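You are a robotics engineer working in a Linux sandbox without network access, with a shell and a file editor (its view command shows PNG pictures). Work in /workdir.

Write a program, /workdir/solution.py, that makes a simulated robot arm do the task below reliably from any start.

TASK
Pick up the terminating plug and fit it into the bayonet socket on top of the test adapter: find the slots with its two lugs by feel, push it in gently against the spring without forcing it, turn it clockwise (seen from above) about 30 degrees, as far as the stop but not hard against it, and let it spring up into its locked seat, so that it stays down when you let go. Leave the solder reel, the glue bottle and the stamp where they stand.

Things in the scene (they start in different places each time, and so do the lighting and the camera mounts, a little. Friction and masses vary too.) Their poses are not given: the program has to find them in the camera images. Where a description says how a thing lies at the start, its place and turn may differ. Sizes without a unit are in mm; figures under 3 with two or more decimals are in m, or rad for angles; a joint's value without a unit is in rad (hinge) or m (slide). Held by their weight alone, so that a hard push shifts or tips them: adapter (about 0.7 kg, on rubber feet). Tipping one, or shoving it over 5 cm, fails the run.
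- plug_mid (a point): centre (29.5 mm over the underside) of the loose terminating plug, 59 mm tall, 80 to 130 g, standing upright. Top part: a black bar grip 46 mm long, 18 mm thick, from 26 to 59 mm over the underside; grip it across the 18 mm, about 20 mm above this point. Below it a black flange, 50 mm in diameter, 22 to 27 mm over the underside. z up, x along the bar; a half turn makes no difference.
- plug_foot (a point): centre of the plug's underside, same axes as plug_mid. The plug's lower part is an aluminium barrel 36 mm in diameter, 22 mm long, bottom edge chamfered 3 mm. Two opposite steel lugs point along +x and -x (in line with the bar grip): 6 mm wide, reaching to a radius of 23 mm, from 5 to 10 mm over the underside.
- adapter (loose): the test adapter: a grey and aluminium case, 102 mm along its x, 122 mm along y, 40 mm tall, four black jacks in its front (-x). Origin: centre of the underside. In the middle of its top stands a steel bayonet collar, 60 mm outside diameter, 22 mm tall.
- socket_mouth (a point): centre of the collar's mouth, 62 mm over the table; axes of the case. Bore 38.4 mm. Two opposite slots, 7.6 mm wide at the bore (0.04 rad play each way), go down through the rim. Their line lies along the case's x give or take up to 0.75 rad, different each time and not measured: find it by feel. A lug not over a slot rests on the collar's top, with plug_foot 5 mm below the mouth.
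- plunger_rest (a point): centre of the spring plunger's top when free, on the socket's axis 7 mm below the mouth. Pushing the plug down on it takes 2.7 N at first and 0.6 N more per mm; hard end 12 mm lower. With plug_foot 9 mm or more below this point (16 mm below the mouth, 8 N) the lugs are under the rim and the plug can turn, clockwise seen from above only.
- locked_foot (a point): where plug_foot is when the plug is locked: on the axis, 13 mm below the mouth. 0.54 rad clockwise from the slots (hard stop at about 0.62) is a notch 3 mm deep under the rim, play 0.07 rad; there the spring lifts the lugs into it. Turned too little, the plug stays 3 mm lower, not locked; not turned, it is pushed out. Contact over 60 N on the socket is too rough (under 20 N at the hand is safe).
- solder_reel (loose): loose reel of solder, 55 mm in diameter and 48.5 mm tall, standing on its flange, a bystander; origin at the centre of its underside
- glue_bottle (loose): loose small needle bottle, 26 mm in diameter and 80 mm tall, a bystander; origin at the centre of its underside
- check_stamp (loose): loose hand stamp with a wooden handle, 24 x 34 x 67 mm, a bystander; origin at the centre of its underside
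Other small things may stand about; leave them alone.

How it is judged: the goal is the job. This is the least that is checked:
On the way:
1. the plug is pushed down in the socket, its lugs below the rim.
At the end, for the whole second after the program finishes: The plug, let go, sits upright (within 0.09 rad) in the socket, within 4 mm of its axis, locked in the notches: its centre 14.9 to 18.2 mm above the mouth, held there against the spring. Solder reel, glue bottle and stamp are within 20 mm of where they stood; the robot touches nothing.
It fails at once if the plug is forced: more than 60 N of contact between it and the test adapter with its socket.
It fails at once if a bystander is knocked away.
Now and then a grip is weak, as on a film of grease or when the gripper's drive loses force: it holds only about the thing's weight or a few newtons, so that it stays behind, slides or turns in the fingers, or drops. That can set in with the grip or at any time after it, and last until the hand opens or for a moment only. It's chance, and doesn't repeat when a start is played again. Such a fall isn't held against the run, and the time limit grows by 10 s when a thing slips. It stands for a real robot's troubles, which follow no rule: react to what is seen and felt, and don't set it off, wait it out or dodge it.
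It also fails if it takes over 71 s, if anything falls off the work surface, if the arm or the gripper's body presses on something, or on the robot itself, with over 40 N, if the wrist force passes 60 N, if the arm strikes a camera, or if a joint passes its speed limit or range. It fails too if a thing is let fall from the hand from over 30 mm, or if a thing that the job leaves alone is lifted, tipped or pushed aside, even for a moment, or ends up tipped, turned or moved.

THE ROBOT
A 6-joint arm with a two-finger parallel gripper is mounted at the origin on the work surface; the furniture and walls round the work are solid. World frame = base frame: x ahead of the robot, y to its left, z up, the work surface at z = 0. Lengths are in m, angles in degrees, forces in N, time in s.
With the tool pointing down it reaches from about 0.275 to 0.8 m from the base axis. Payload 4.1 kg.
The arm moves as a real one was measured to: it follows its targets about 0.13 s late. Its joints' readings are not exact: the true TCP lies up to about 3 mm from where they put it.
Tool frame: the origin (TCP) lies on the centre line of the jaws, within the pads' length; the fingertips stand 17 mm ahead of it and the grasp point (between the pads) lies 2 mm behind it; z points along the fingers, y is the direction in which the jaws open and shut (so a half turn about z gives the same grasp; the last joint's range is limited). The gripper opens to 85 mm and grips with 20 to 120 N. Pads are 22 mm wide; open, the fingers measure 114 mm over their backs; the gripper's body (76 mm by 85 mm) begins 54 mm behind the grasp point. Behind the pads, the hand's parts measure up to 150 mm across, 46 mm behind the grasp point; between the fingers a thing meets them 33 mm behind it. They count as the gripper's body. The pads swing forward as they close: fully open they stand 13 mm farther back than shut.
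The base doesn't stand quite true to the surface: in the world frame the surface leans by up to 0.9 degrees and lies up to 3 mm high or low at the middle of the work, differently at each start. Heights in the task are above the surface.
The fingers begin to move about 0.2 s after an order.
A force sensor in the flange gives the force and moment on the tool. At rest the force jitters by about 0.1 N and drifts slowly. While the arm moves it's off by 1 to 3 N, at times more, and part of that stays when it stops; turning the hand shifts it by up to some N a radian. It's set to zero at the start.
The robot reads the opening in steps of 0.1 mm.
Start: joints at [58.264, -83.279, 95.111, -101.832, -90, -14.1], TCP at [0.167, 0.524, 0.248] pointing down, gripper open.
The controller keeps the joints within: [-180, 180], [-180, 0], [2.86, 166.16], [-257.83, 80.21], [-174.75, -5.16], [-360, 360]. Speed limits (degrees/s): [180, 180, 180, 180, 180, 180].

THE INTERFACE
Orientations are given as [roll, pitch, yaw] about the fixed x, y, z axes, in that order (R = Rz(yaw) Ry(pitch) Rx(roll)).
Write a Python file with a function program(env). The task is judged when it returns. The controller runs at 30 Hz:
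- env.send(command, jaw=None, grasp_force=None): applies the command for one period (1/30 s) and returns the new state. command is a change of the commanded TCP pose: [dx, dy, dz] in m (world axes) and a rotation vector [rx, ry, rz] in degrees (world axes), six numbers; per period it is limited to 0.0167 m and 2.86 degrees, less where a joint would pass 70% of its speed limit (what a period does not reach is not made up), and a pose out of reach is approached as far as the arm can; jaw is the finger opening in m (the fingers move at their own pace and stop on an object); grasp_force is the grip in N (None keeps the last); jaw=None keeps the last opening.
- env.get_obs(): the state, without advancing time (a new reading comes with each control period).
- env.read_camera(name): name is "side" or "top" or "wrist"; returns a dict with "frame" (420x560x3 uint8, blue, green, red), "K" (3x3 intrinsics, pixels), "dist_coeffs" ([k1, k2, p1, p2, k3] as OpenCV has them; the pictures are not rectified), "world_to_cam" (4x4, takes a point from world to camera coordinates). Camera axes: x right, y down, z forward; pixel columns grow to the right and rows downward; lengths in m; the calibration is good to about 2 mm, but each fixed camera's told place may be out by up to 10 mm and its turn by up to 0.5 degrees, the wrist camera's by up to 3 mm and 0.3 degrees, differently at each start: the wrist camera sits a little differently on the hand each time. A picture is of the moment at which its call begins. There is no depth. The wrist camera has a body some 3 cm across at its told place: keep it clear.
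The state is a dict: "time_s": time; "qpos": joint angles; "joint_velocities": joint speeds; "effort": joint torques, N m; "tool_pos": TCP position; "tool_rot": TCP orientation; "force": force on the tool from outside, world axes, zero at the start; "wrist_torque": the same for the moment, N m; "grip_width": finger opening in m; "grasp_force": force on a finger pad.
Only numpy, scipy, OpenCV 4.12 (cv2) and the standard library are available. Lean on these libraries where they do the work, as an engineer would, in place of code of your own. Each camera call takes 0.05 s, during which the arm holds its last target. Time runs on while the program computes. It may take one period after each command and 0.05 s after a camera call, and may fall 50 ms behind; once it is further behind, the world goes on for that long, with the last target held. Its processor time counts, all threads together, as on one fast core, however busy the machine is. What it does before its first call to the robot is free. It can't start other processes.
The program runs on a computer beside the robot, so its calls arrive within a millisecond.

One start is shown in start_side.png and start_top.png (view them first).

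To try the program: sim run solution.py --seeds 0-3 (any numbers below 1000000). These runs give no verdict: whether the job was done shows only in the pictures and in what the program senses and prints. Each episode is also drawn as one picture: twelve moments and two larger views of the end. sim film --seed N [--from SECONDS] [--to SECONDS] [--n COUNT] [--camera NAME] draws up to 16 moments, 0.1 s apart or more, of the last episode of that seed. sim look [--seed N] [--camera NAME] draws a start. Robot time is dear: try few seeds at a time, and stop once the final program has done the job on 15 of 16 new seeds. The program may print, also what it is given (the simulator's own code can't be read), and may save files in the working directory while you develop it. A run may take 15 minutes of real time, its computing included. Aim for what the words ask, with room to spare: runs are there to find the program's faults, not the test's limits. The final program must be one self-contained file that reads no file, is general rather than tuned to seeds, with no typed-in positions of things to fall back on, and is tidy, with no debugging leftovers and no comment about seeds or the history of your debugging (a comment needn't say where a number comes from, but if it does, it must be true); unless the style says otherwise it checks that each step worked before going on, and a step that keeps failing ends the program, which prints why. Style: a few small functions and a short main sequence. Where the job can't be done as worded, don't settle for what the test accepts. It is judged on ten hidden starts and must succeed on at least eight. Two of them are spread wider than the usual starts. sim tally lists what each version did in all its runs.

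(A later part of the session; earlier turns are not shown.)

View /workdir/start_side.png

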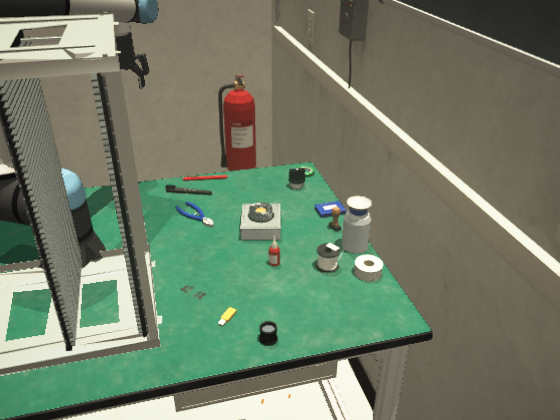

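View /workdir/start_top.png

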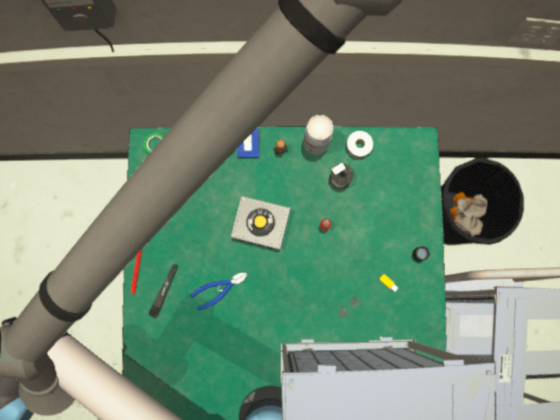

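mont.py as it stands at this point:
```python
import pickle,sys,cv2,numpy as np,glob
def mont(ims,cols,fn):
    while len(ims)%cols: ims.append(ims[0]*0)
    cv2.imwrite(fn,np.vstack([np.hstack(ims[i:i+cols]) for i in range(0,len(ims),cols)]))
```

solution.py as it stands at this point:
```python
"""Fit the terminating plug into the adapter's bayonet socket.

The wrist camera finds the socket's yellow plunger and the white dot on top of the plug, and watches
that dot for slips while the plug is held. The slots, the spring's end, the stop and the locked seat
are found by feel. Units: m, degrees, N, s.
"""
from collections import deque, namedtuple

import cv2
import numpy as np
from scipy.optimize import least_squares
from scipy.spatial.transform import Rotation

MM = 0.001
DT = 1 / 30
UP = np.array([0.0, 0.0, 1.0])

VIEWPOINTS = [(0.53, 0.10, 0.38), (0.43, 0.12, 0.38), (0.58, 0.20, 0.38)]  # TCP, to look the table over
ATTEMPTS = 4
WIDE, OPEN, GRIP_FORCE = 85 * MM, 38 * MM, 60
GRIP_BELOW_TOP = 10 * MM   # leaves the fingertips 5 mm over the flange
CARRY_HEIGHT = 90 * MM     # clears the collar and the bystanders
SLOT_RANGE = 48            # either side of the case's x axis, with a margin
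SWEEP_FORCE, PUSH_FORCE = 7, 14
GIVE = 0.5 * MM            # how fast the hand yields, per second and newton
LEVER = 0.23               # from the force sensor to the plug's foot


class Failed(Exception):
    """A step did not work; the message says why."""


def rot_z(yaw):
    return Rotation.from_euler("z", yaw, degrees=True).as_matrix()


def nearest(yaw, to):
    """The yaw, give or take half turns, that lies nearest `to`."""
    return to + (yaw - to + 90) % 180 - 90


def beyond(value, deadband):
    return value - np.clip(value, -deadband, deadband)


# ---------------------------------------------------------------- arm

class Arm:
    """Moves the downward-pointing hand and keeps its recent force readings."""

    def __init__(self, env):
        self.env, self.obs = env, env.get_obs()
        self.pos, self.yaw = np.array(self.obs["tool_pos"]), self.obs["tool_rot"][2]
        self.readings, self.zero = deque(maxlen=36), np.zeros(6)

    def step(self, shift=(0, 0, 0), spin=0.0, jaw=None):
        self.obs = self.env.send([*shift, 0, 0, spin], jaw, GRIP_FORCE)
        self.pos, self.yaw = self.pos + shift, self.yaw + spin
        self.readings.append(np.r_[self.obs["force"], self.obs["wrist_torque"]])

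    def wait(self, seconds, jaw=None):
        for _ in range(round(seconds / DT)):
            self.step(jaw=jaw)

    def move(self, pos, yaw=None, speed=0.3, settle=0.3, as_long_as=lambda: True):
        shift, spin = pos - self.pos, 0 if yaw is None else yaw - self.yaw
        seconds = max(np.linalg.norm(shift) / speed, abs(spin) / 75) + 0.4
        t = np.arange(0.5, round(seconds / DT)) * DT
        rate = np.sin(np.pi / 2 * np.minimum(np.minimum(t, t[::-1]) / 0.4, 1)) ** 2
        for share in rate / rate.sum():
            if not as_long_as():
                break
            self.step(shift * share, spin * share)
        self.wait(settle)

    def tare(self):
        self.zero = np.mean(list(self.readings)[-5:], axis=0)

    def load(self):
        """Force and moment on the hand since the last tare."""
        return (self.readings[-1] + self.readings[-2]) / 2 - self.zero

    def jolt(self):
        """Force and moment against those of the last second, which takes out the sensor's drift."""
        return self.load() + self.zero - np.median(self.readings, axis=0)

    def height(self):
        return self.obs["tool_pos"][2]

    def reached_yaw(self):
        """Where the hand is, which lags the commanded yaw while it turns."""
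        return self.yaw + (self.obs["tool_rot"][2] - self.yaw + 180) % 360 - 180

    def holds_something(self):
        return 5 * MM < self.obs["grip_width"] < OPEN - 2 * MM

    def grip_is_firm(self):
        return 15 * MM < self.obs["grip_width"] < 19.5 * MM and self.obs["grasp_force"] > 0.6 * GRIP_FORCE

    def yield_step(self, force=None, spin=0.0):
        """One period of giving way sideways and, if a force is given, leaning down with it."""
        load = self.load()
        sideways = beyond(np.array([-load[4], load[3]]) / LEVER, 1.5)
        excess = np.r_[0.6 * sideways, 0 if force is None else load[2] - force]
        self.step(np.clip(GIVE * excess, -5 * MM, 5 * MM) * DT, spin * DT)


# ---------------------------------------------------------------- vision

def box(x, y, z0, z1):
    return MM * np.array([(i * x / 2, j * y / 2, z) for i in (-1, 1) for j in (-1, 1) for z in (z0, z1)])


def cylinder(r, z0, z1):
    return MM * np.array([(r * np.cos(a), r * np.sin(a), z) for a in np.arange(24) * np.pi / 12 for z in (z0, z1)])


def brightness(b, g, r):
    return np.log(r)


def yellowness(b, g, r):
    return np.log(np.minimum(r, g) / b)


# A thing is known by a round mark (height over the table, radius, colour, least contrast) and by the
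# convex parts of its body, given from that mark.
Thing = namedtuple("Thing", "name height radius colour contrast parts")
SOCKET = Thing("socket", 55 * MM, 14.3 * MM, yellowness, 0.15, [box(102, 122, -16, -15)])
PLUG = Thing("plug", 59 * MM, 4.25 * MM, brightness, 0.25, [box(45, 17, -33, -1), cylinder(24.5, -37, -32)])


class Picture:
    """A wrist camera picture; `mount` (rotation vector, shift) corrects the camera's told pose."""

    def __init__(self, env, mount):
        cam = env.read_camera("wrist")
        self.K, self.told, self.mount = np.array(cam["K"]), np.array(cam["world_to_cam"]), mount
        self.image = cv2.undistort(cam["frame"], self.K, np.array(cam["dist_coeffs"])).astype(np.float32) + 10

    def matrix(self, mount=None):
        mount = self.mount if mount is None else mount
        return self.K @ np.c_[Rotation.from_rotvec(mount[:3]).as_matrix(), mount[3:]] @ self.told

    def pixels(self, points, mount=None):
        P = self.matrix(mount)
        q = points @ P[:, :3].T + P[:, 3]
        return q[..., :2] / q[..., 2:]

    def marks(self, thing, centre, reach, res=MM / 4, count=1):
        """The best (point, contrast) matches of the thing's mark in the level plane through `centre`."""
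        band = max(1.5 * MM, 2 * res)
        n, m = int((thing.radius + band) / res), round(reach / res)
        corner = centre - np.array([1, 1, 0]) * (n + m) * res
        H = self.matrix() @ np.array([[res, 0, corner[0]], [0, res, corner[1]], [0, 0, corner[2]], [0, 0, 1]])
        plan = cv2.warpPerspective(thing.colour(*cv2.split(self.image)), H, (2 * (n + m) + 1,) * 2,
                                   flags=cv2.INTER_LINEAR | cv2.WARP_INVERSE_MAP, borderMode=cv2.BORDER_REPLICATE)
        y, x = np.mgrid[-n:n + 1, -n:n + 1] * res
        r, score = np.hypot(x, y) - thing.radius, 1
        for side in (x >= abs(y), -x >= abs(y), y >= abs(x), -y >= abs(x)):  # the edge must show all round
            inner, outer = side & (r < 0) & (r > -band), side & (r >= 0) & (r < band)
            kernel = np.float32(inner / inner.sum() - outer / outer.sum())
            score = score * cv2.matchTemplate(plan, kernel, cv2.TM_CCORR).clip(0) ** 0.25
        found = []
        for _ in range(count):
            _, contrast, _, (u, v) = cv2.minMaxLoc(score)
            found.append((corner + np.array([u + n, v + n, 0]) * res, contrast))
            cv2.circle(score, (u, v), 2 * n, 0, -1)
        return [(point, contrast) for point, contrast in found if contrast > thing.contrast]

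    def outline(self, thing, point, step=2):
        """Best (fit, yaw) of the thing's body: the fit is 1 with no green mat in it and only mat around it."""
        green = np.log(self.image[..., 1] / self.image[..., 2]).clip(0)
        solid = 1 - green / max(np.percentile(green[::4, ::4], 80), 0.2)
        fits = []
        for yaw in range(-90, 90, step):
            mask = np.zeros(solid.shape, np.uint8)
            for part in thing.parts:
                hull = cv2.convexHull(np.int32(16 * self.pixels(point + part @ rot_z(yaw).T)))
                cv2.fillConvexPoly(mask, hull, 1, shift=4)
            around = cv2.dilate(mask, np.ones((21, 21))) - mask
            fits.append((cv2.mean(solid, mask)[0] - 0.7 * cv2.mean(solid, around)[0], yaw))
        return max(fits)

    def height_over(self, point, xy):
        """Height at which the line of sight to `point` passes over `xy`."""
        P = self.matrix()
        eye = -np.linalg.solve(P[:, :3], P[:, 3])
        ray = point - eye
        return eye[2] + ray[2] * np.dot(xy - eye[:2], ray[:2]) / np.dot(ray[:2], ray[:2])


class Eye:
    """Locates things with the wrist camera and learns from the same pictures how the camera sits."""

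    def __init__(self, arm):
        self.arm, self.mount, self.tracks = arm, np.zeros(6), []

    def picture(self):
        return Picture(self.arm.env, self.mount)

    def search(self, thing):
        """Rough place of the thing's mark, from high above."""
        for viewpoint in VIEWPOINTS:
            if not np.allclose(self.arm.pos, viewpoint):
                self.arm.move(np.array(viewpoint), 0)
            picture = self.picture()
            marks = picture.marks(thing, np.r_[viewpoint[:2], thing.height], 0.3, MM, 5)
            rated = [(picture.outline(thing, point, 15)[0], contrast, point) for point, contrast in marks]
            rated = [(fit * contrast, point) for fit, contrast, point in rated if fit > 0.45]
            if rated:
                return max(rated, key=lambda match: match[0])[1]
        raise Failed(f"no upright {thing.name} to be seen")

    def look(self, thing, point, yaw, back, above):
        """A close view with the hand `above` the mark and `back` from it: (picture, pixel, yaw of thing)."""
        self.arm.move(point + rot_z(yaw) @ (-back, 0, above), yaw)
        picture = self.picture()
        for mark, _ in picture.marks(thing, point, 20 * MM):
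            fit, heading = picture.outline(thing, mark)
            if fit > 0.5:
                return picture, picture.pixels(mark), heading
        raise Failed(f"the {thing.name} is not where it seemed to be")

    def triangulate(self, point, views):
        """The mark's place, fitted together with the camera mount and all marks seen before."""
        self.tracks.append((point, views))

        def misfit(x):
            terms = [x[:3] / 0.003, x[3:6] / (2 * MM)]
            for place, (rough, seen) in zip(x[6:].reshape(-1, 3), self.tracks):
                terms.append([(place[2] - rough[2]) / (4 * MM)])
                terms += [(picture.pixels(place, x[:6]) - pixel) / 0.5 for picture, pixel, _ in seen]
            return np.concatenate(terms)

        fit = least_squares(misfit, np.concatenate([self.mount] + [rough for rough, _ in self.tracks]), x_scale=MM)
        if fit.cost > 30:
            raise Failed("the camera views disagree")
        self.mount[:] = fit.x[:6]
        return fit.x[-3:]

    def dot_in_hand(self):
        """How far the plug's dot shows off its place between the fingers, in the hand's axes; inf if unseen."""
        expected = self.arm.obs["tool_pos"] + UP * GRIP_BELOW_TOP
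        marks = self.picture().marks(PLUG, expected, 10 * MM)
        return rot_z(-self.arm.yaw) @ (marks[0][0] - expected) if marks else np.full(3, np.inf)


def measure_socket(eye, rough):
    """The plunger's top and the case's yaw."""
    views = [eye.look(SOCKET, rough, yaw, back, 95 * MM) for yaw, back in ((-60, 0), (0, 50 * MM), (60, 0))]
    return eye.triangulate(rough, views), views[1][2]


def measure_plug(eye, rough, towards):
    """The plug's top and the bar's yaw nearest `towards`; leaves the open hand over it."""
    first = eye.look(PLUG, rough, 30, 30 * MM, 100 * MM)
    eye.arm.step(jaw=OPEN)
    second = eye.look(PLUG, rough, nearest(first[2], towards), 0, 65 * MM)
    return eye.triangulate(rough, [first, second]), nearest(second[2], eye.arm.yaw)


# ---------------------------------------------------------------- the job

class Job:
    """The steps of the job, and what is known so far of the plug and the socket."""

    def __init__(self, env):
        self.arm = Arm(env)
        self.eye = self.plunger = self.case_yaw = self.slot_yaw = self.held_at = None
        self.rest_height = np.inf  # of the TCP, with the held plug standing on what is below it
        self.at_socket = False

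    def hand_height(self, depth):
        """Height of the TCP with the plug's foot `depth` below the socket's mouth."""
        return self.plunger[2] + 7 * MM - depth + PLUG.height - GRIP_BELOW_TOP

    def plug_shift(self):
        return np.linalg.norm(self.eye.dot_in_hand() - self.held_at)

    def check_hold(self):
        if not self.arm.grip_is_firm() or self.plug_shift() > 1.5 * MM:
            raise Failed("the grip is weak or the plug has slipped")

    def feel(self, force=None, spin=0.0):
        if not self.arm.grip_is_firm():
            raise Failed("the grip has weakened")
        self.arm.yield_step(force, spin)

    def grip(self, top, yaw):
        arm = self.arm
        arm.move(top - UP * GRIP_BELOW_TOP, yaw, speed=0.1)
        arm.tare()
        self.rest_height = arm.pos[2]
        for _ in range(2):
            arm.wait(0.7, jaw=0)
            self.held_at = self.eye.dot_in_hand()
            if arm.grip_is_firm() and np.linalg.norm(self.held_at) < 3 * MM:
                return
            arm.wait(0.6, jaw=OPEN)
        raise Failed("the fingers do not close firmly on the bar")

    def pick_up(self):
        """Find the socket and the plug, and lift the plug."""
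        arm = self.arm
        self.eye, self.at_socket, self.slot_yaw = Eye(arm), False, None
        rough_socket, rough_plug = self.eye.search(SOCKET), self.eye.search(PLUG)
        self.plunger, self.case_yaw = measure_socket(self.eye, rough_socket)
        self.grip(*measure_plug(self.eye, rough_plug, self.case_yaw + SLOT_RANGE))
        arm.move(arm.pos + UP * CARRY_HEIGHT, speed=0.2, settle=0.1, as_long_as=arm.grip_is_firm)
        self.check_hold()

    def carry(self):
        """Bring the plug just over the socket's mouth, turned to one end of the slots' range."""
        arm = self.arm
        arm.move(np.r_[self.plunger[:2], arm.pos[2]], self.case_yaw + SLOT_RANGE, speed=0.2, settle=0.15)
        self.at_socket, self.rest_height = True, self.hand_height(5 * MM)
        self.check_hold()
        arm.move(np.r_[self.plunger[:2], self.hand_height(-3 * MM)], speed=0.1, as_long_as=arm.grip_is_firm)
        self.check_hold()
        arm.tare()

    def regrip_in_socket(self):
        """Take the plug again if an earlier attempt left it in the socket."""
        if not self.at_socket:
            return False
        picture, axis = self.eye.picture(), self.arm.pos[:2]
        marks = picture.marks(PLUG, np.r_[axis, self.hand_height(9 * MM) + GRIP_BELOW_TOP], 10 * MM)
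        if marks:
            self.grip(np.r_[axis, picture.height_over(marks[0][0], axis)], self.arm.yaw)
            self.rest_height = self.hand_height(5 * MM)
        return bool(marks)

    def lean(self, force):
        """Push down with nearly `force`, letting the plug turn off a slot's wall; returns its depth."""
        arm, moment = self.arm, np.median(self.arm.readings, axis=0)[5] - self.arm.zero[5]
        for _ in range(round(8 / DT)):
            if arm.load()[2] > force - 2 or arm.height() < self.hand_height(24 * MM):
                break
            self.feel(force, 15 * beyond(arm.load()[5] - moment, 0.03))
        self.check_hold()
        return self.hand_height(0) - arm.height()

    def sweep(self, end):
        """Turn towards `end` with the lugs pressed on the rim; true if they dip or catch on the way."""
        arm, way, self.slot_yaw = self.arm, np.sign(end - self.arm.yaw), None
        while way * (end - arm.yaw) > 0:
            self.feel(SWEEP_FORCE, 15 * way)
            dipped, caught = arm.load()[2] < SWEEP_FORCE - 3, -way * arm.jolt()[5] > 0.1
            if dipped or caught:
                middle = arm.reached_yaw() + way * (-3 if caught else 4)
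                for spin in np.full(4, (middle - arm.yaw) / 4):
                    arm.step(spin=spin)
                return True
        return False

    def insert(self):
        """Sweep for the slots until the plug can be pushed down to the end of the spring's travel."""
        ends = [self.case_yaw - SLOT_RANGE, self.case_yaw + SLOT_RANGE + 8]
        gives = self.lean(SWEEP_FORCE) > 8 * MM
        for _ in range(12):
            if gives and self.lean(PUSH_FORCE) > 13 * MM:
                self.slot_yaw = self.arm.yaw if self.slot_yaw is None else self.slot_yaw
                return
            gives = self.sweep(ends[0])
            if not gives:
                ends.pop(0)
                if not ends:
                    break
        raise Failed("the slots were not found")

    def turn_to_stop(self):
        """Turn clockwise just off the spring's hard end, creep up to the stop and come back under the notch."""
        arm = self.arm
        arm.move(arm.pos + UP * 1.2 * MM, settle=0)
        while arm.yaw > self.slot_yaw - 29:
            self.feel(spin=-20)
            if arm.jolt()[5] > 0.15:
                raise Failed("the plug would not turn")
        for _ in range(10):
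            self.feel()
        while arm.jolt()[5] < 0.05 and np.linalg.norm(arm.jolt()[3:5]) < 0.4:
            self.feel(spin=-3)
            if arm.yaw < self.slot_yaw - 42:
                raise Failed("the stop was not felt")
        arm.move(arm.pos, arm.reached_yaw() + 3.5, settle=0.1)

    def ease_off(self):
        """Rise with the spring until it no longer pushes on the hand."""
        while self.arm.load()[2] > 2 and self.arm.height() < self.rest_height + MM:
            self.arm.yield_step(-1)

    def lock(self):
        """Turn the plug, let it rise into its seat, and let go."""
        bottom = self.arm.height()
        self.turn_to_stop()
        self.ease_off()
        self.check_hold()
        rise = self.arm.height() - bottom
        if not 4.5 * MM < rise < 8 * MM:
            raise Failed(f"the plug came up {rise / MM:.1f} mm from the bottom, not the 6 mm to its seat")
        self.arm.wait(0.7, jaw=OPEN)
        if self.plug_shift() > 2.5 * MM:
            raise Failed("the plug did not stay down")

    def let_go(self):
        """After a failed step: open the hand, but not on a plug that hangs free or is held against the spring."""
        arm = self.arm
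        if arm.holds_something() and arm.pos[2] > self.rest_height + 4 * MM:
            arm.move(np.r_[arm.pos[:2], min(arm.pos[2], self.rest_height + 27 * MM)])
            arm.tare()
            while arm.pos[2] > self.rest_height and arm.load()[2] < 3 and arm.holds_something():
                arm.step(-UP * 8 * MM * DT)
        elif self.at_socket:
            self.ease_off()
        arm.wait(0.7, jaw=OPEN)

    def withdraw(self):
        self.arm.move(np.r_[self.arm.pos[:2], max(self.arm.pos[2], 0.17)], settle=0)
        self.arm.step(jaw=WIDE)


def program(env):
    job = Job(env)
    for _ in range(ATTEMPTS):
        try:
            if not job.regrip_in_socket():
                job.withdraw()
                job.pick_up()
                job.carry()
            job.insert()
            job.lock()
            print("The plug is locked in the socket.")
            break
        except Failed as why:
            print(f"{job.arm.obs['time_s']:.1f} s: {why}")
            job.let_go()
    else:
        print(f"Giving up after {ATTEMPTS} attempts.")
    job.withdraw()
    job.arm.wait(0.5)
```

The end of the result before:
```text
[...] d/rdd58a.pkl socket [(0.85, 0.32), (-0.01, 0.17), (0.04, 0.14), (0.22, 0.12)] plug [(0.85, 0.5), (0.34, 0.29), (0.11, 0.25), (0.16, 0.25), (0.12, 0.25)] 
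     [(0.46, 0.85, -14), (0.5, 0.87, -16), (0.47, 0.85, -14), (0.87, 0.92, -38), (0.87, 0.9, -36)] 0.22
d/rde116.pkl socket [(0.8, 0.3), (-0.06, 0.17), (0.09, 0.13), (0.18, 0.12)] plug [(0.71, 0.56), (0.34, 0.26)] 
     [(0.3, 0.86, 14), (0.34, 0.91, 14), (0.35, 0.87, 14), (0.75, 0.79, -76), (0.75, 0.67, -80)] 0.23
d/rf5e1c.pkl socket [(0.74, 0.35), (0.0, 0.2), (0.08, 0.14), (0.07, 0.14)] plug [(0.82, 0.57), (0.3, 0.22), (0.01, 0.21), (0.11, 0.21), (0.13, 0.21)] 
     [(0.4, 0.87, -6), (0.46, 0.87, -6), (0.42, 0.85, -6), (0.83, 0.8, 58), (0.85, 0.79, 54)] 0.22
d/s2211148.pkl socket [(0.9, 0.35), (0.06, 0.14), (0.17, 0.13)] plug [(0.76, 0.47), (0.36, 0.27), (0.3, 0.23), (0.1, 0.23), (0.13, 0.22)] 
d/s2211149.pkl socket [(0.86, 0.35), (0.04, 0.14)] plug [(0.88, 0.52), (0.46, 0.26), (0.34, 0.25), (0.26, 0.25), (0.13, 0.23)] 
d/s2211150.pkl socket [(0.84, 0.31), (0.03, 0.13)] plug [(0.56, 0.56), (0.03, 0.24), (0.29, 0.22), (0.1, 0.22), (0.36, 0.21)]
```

```bash
cd /workdir; python3 - <<'E'
s=open('solution.py').read()
def rep(a,b):
    global s
    assert s.count(a)==1,a
    s=s.replace(a,b)
rep("if fit > 0.45]","if fit > LEAST_FIT]");rep("if fit > 0.5:","if fit > LEAST_FIT:")
rep("brightness, 0.25,","brightness, 0.3,")
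rep("LEVER = 0.23               # from the force sensor to the plug's foot\n","LEVER = 0.23               # roughly, from the force sensor to the plug's foot\nLEAST_FIT = 0.35           # of a thing's outline in a picture\n")
rep('''    def grip(self, top, yaw):
''','''    def grip(self, top, yaw):
        """Close on the bar whose dot is at `top`, a second time if the first grip is not firm."""
''')
rep('''    def feel(self, force=None, spin=0.0):
''','''    def feel(self, force=None, spin=0.0):
        """One yielding step with the plug in the socket, provided the grip still holds."""
''')
open('solution.py','w').write(s)
E
sed -n 1,225p solution.py; sim run solution.py --seeds 100-107
```

```text
"""Fit the terminating plug into the adapter's bayonet socket.

The wrist camera finds the socket's yellow plunger and the white dot on top of the plug, and watches
that dot for slips while the plug is held. The slots, the spring's end, the stop and the locked seat
are found by feel. Units: m, degrees, N, s.
"""
from collections import deque, namedtuple

import cv2
import numpy as np
from scipy.optimize import least_squares
from scipy.spatial.transform import Rotation

MM = 0.001
DT = 1 / 30
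UP = np.array([0.0, 0.0, 1.0])

VIEWPOINTS = [(0.53, 0.10, 0.38), (0.43, 0.12, 0.38), (0.58, 0.20, 0.38)]  # TCP, to look the table over
ATTEMPTS = 4
WIDE, OPEN, GRIP_FORCE = 85 * MM, 38 * MM, 60
GRIP_BELOW_TOP = 10 * MM   # leaves the fingertips 5 mm over the flange
CARRY_HEIGHT = 90 * MM     # clears the collar and the bystanders
SLOT_RANGE = 48            # either side of the case's x axis, with a margin
SWEEP_FORCE, PUSH_FORCE = 7, 14
GIVE = 0.5 * MM            # how fast the hand yields, per second and newton
LEVER = 0.23               # roughly, from the force sensor to the plug's foot
LEAST_FIT = 0.35           # of a thing's outline in a picture


class Failed(Exception):
    """A step did not work; the message says why."""


def rot_z(yaw):
    return Rotation.from_euler("z", yaw, degrees=True).as_matrix()


def nearest(yaw, to):
    """The yaw, give or take half turns, that lies nearest `to`."""
    return to + (yaw - to + 90) % 180 - 90


def beyond(value, deadband):
    return value - np.clip(value, -deadband, deadband)


# ---------------------------------------------------------------- arm

class Arm:
    """Moves the downward-pointing hand and keeps its recent force readings."""

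    def __init__(self, env):
        self.env, self.obs = env, env.get_obs()
        self.pos, self.yaw = np.array(self.obs["tool_pos"]), self.obs["tool_rot"][2]
        self.readings, self.zero = deque(maxlen=36), np.zeros(6)

    def step(self, shift=(0, 0, 0), spin=0.0, jaw=None):
        self.obs = self.env.send([*shift, 0, 0, spin], jaw, GRIP_FORCE)
        self.pos, self.yaw = self.pos + shift, self.yaw + spin
        self.readings.append(np.r_[self.obs["force"], self.obs["wrist_torque"]])

    def wait(self, seconds, jaw=None):
        for _ in range(round(seconds / DT)):
            self.step(jaw=jaw)

    def move(self, pos, yaw=None, speed=0.3, settle=0.3, as_long_as=lambda: True):
        shift, spin = pos - self.pos, 0 if yaw is None else yaw - self.yaw
        seconds = max(np.linalg.norm(shift) / speed, abs(spin) / 75) + 0.4
        t = np.arange(0.5, round(seconds / DT)) * DT
        rate = np.sin(np.pi / 2 * np.minimum(np.minimum(t, t[::-1]) / 0.4, 1)) ** 2
        for share in rate / rate.sum():
            if not as_long_as():
                break
            self.step(shift * share, spin * share)
        self.wait(settle)

    def tare(self):
        self.zero = np.mean(list(self.readings)[-5:], axis=0)

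    def load(self):
        """Force and moment on the hand since the last tare."""
        return (self.readings[-1] + self.readings[-2]) / 2 - self.zero

    def jolt(self):
        """Force and moment against those of the last second, which takes out the sensor's drift."""
        return self.load() + self.zero - np.median(self.readings, axis=0)

    def height(self):
        return self.obs["tool_pos"][2]

    def reached_yaw(self):
        """Where the hand is, which lags the commanded yaw while it turns."""
        return self.yaw + (self.obs["tool_rot"][2] - self.yaw + 180) % 360 - 180

    def holds_something(self):
        return 5 * MM < self.obs["grip_width"] < OPEN - 2 * MM

    def grip_is_firm(self):
        return 15 * MM < self.obs["grip_width"] < 19.5 * MM and self.obs["grasp_force"] > 0.6 * GRIP_FORCE

    def yield_step(self, force=None, spin=0.0):
        """One period of giving way sideways and, if a force is given, leaning down with it."""
        load = self.load()
        sideways = beyond(np.array([-load[4], load[3]]) / LEVER, 1.5)
        excess = np.r_[0.6 * sideways, 0 if force is None else load[2] - force]
        self.step(np.clip(GIVE * excess, -5 * MM, 5 * MM) * DT, spin * DT)


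# ---------------------------------------------------------------- vision

def box(x, y, z0, z1):
    return MM * np.array([(i * x / 2, j * y / 2, z) for i in (-1, 1) for j in (-1, 1) for z in (z0, z1)])


def cylinder(r, z0, z1):
    return MM * np.array([(r * np.cos(a), r * np.sin(a), z) for a in np.arange(24) * np.pi / 12 for z in (z0, z1)])


def brightness(b, g, r):
    return np.log(r)


def yellowness(b, g, r):
    return np.log(np.minimum(r, g) / b)


# A thing is known by a round mark (height over the table, radius, colour, least contrast) and by the
# convex parts of its body, given from that mark.
Thing = namedtuple("Thing", "name height radius colour contrast parts")
SOCKET = Thing("socket", 55 * MM, 14.3 * MM, yellowness, 0.15, [box(102, 122, -16, -15)])
PLUG = Thing("plug", 59 * MM, 4.25 * MM, brightness, 0.3, [box(45, 17, -33, -1), cylinder(24.5, -37, -32)])


class Picture:
    """A wrist camera picture; `mount` (rotation vector, shift) corrects the camera's told pose."""

    def __init__(self, env, mount):
        cam = env.read_camera("wrist")
        self.K, self.told, self.mount = np.array(cam["K"]), np.array(cam["world_to_cam"]), mount
        self.image = cv2.undistort(cam["frame"], self.K, np.array(cam["dist_coeffs"])).astype(np.float32) + 10

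    def matrix(self, mount=None):
        mount = self.mount if mount is None else mount
        return self.K @ np.c_[Rotation.from_rotvec(mount[:3]).as_matrix(), mount[3:]] @ self.told

    def pixels(self, points, mount=None):
        P = self.matrix(mount)
        q = points @ P[:, :3].T + P[:, 3]
        return q[..., :2] / q[..., 2:]

    def marks(self, thing, centre, reach, res=MM / 4, count=1):
        """The best (point, contrast) matches of the thing's mark in the level plane through `centre`."""
        band = max(1.5 * MM, 2 * res)
        n, m = int((thing.radius + band) / res), round(reach / res)
        corner = centre - np.array([1, 1, 0]) * (n + m) * res
        H = self.matrix() @ np.array([[res, 0, corner[0]], [0, res, corner[1]], [0, 0, corner[2]], [0, 0, 1]])
        plan = cv2.warpPerspective(thing.colour(*cv2.split(self.image)), H, (2 * (n + m) + 1,) * 2,
                                   flags=cv2.INTER_LINEAR | cv2.WARP_INVERSE_MAP, borderMode=cv2.BORDER_REPLICATE)
        y, x = np.mgrid[-n:n + 1, -n:n + 1] * res
        r, score = np.hypot(x, y) - thing.radius, 1
        for side in (x >= abs(y), -x >= abs(y), y >= abs(x), -y >= abs(x)):  # the edge must show all round
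            inner, outer = side & (r < 0) & (r > -band), side & (r >= 0) & (r < band)
            kernel = np.float32(inner / inner.sum() - outer / outer.sum())
            score = score * cv2.matchTemplate(plan, kernel, cv2.TM_CCORR).clip(0) ** 0.25
        found = []
        for _ in range(count):
            _, contrast, _, (u, v) = cv2.minMaxLoc(score)
            found.append((corner + np.array([u + n, v + n, 0]) * res, contrast))
            cv2.circle(score, (u, v), 2 * n, 0, -1)
        return [(point, contrast) for point, contrast in found if contrast > thing.contrast]

    def outline(self, thing, point, step=2):
        """Best (fit, yaw) of the thing's body: the fit is 1 with no green mat in it and only mat around it."""
        green = np.log(self.image[..., 1] / self.image[..., 2]).clip(0)
        solid = 1 - green / max(np.percentile(green[::4, ::4], 80), 0.2)
        fits = []
        for yaw in range(-90, 90, step):
            mask = np.zeros(solid.shape, np.uint8)
            for part in thing.parts:
                hull = cv2.convexHull(np.int32(16 * self.pixels(point + part @ rot_z(yaw).T)))
                cv2.fillConvexPoly(mask, hull, 1, shift=4)
            around = cv2.dilate(mask, np.ones((21, 21))) - mask
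            fits.append((cv2.mean(solid, mask)[0] - 0.7 * cv2.mean(solid, around)[0], yaw))
        return max(fits)

    def height_over(self, point, xy):
        """Height at which the line of sight to `point` passes over `xy`."""
        P = self.matrix()
        eye = -np.linalg.solve(P[:, :3], P[:, 3])
        ray = point - eye
        return eye[2] + ray[2] * np.dot(xy - eye[:2], ray[:2]) / np.dot(ray[:2], ray[:2])


class Eye:
    """Locates things with the wrist camera and learns from the same pictures how the camera sits."""

    def __init__(self, arm):
        self.arm, self.mount, self.tracks = arm, np.zeros(6), []

    def picture(self):
        return Picture(self.arm.env, self.mount)

    def search(self, thing):
        """Rough place of the thing's mark, from high above."""
        for viewpoint in VIEWPOINTS:
            if not np.allclose(self.arm.pos, viewpoint):
                self.arm.move(np.array(viewpoint), 0)
            picture = self.picture()
            marks = picture.marks(thing, np.r_[viewpoint[:2], thing.height], 0.3, MM, 5)
            rated = [(picture.outline(thing, point, 15)[0], contrast, point) for point, contrast in marks]
            rated = [(fit * contrast, point) for fit, contrast, point in rated if fit > LEAST_FIT]
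            if rated:
                return max(rated, key=lambda match: match[0])[1]
        raise Failed(f"no upright {thing.name} to be seen")

    def look(self, thing, point, yaw, back, above):
        """A close view with the hand `above` the mark and `back` from it: (picture, pixel, yaw of thing)."""
        self.arm.move(point + rot_z(yaw) @ (-back, 0, above), yaw)
        picture = self.picture()
        for mark, _ in picture.marks(thing, point, 20 * MM):
            fit, heading = picture.outline(thing, mark)
            if fit > LEAST_FIT:
                return picture, picture.pixels(mark), heading
        raise Failed(f"the {thing.name} is not where it seemed to be")

seed 100: ran (38.08 s)
  peaks (forces smoothed over 0.04 s; joint_speed as a share of its limit): {'wrist_N': 12.51, 'joint_speed': 0.52}
  printed:
    The plug is locked in the socket.
seed 101: ran (38.05 s)
  peaks (forces smoothed over 0.04 s; joint_speed as a share of its limit): {'wrist_N': 13.89, 'joint_speed': 0.46}
  printed:
    The plug is locked in the socket.
seed 102: ran (38.48 s)
  peaks (forces smoothed over 0.04 s; joint_speed as a share of its limit): {'wrist_N': 13.36, 'joint_speed': 0.43}
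  printed:
    The plug is locked in the socket.
seed 103: ran (37.12 s)
  peaks (forces smoothed over 0.04 s; joint_speed as a share of its limit): {'wrist_N': 13.51, 'joint_speed': 0.42}
  printed:
    The plug is locked in the socket.
seed 104: ran (33.68 s)
  peaks (forces smoothed over 0.04 s; joint_speed as a share of its limit): {'wrist_N': 15.11, 'joint_speed': 0.58}
  printed:
    The plug is locked in the socket.
seed 105: ran (37.25 s)
  peaks (forces smoothed over 0.04 s; joint_speed as a share of its limit): {'wrist_N': 15.06, 'joint_speed': 0.43}
  printed:
    The plug is locked in the socket.
seed 106: ran (38.88 s)
  peaks (forces smoothed over 0.04 s; joint_speed as a share of its limit): {'wrist_N': 12.64, 'joint_speed': 0.47}
  printed:
    The plug is locked in the socket.
seed 107: ran (34.02 s)
  peaks (forces smoothed over 0.04 s; joint_speed as a share of its limit): {'wrist_N': 14.43, 'joint_speed': 0.43}
  printed:
    The plug is locked in the socket.
seed 100 drawn, picture: /workdir/pics/film_32_100.png
seed 101 drawn, picture: /workdir/pics/film_32_101.png
seed 102 drawn, picture: /workdir/pics/film_32_102.png
seed 103 drawn, picture: /workdir/pics/film_32_103.png
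seed 104 drawn, picture: /workdir/pics/film_32_104.png
seed 105 drawn, picture: /workdir/pics/film_32_105.png
seed 106 drawn, picture: /workdir/pics/film_32_106.png
seed 107 drawn, picture: /workdir/pics/film_32_107.png
8 run
```

```bash
cd /workdir; sim run solution.py --seeds 108-115 | grep -v drawn; python3 -c "
from mont import *
fs=[glob.glob(f'pics/film_*_{s}.png')[0] for s in range(100,116)]
I=[cv2.imread(f) for f in fs]
mont([cv2.resize(i[675:,:600],(440,330),interpolation=cv2.INTER_AREA) for i in I],4,'m.png')
mont([cv2.resize(np.hstack([i[70:170,90:220],i[520:620,990:1120]]),None,fx=1.75,fy=1.75,interpolation=cv2.INTER_CUBIC) for i in I],4,'m2.png')"
```

View /workdir/m.png

View /workdir/m2.png

```text
seed 108: ran (35.18 s)
  peaks (forces smoothed over 0.04 s; joint_speed as a share of its limit): {'wrist_N': 13.89, 'joint_speed': 0.47}
  printed:
    The plug is locked in the socket.
seed 109: ran (31.48 s)
  peaks (forces smoothed over 0.04 s; joint_speed as a share of its limit): {'wrist_N': 13.43, 'joint_speed': 0.45}
  printed:
    The plug is locked in the socket.
seed 110: ran (36.35 s)
  peaks (forces smoothed over 0.04 s; joint_speed as a share of its limit): {'wrist_N': 12.8, 'joint_speed': 0.45}
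  printed:
    The plug is locked in the socket.
seed 111: ran (36.12 s)
  peaks (forces smoothed over 0.04 s; joint_speed as a share of its limit): {'wrist_N': 13.17, 'joint_speed': 0.47}
  printed:
    The plug is locked in the socket.
seed 112: ran (48.68 s)
  peaks (forces smoothed over 0.04 s; joint_speed as a share of its limit): {'wrist_N': 15.31, 'joint_speed': 0.54}
  printed:
    12.9 s: the grip is weak or the plug has slipped
    The plug is locked in the socket.
seed 113: ran (38.57 s)
  peaks (forces smoothed over 0.04 s; joint_speed as a share of its limit): {'wrist_N': 14.97, 'joint_speed': 0.52}
  printed:
    21.2 s: the grip has weakened
    The plug is locked in the socket.
seed 114: ran (38.08 s)
  peaks (forces smoothed over 0.04 s; joint_speed as a share of its limit): {'wrist_N': 12.67, 'joint_speed': 0.46}
  printed:
    The plug is locked in the socket.
seed 115: ran (35.72 s)
  peaks (forces smoothed over 0.04 s; joint_speed as a share of its limit): {'wrist_N': 13.23, 'joint_speed': 0.45}
  printed:
    The plug is locked in the socket.
8 run
```

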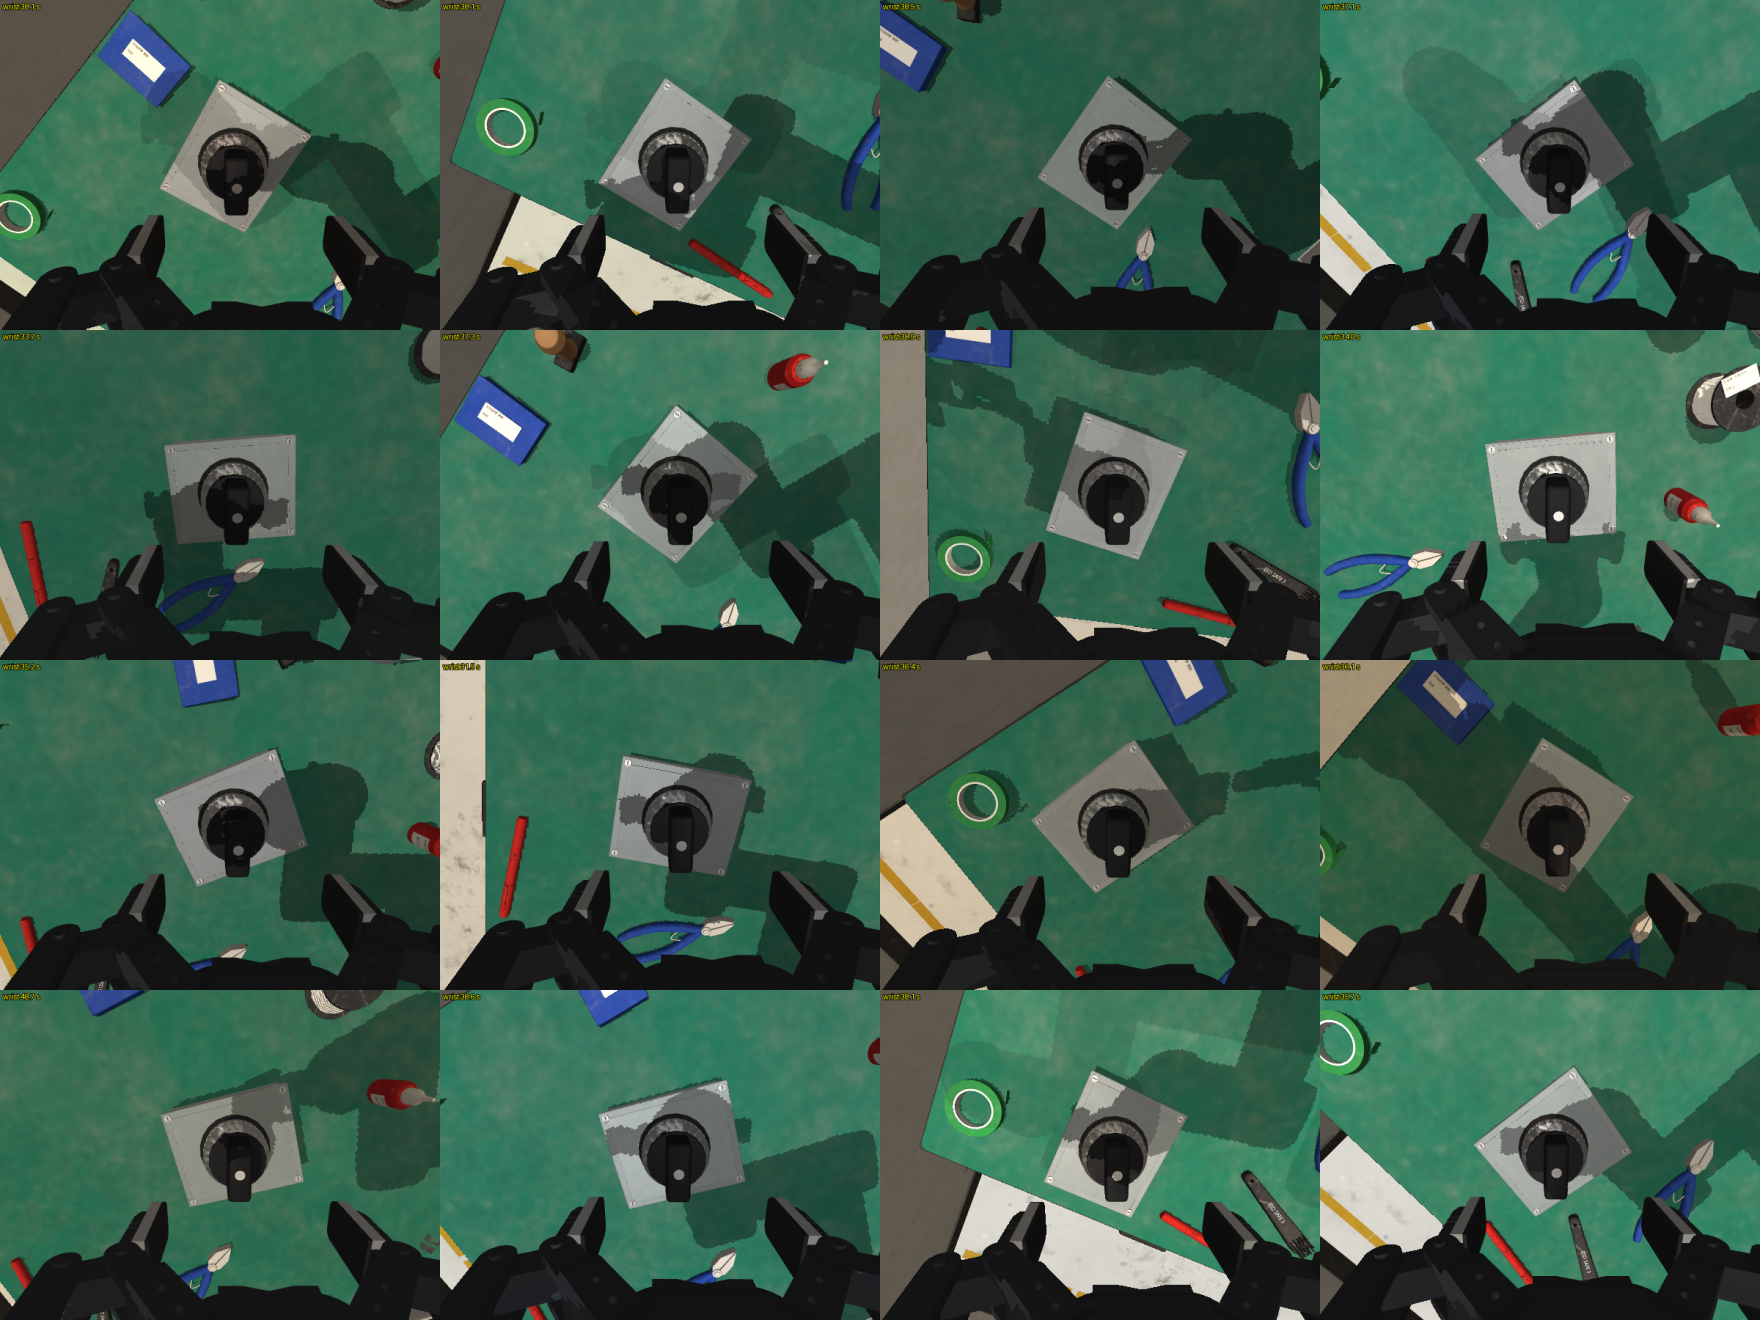

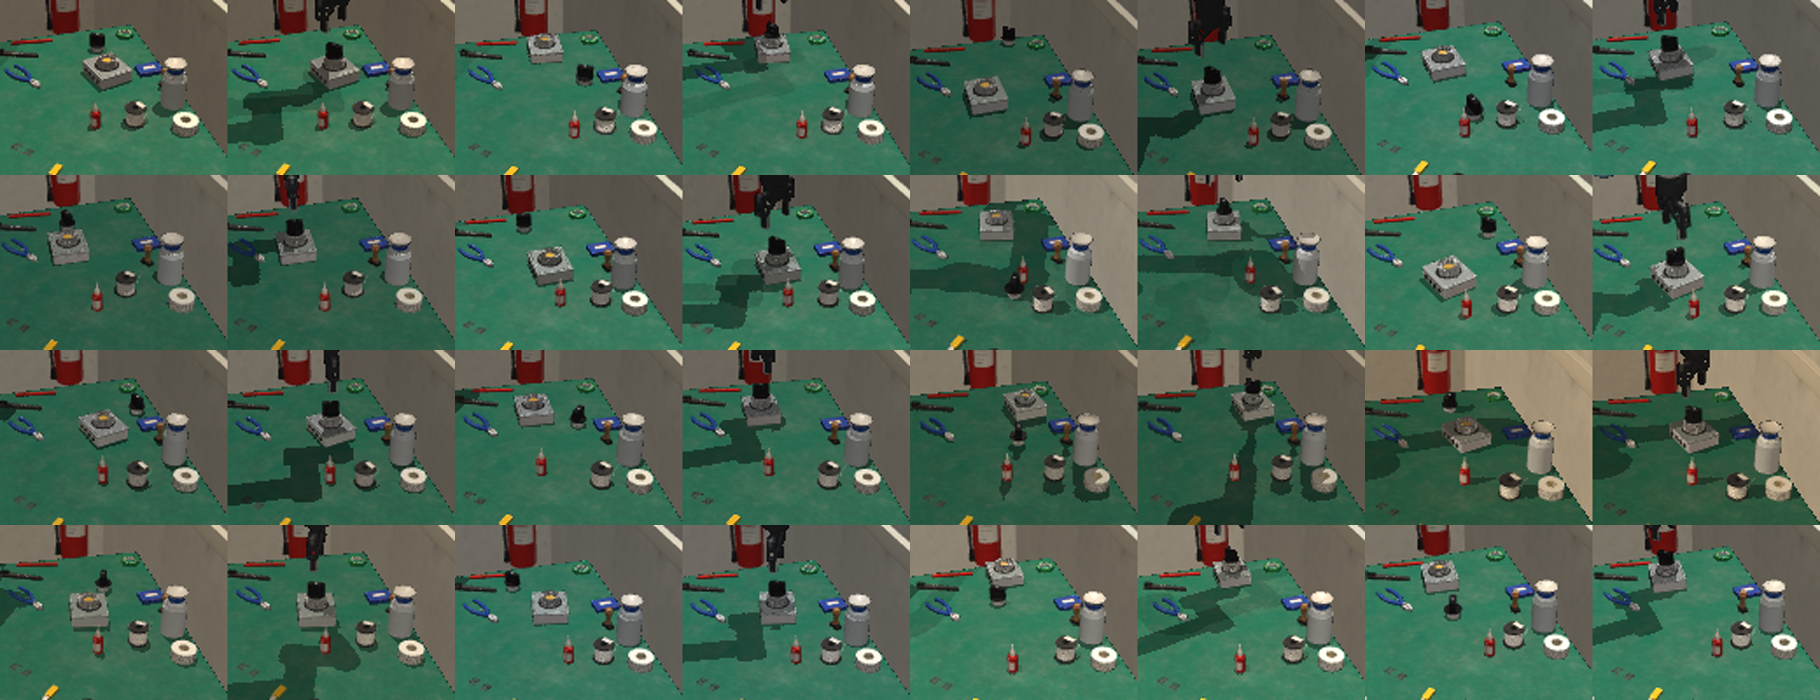

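```bash
cd /workdir; sim film --seed 106 --from 11 --to 17 --n 12; sim tally; rm -f inj?.py dev.py; ls pics | grep part
```

```text
picture: /workdir/pics/part_1_106.png
version 1, p0.py: 1 runs, on seeds 0; peak wrist force 0 N, highest fall 0 mm, largest shift of a thing to be left alone 0 mm
version 2, p1.py: 4 runs, on seeds 0-3; peak wrist force 1 N, highest fall 0 mm, largest shift of a thing to be left alone 0 mm
version 3, p2.py: 3 runs, on seeds 3-5; peak wrist force 1 N, highest fall 0 mm, largest shift of a thing to be left alone 0 mm
version 4, dev.py: 2 runs, on seeds 0-1; peak wrist force 16 N, highest fall 0 mm, largest shift of a thing to be left alone 0 mm
version 5, dev.py: 4 runs, on seeds 0-3; peak wrist force 14 N, highest fall 0 mm, largest shift of a thing to be left alone 0 mm
version 6, dev.py: 6 runs, on seeds 4-9; peak wrist force 14 N, highest fall 0 mm, largest shift of a thing to be left alone 0 mm
version 7, inj1.py: 1 runs, on seeds 2; peak wrist force 14 N, highest fall 0 mm, largest shift of a thing to be left alone 0 mm
version 8, inj2.py: 1 runs, on seeds 7; peak wrist force 15 N, highest fall 0 mm, largest shift of a thing to be left alone 0 mm
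version 9, inj3.py: 1 runs, on seeds 8; peak wrist force 4 N, highest fall 70 mm, largest shift of a thing to be left alone 0 mm
version 10, inj4.py: 1 runs, on seeds 5; peak wrist force 16 N, highest fall 14 mm, largest shift of a thing to be left alone 0 mm
version 11, solution.py as it stands: 16 runs, on seeds 100-115; peak wrist force 15 N, highest fall 0 mm, largest shift of a thing to be left alone 0 mm
part_0_8.png
part_1_106.png
```

View /workdir/pics/part_1_106.png

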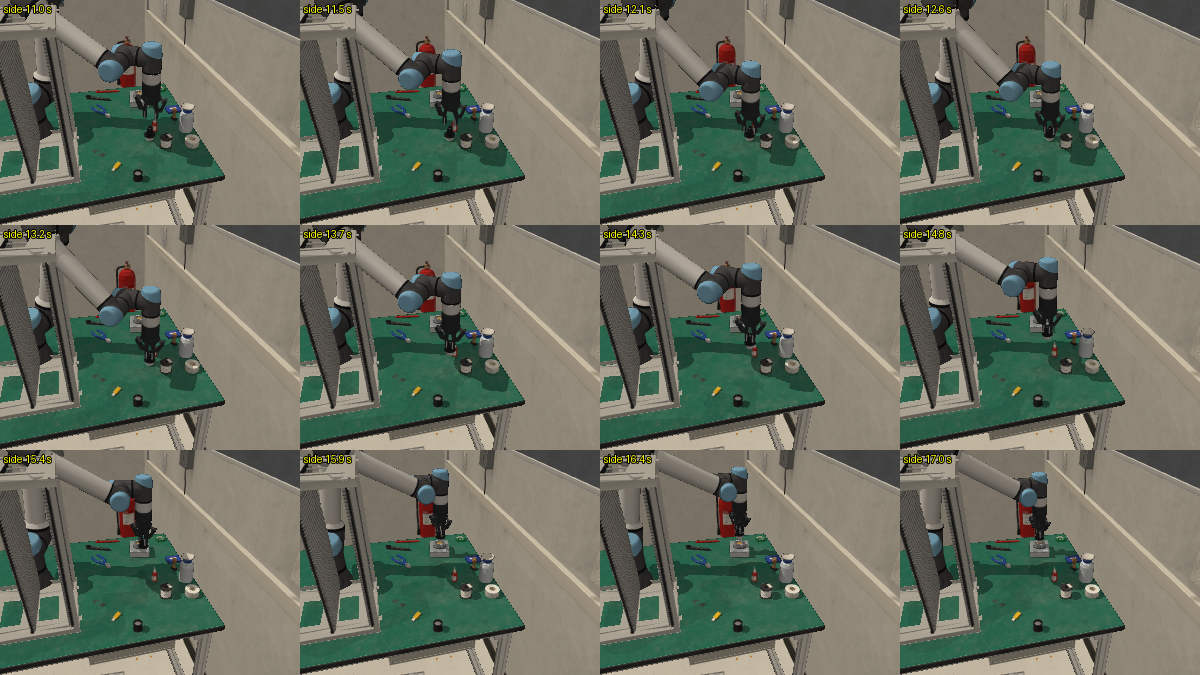

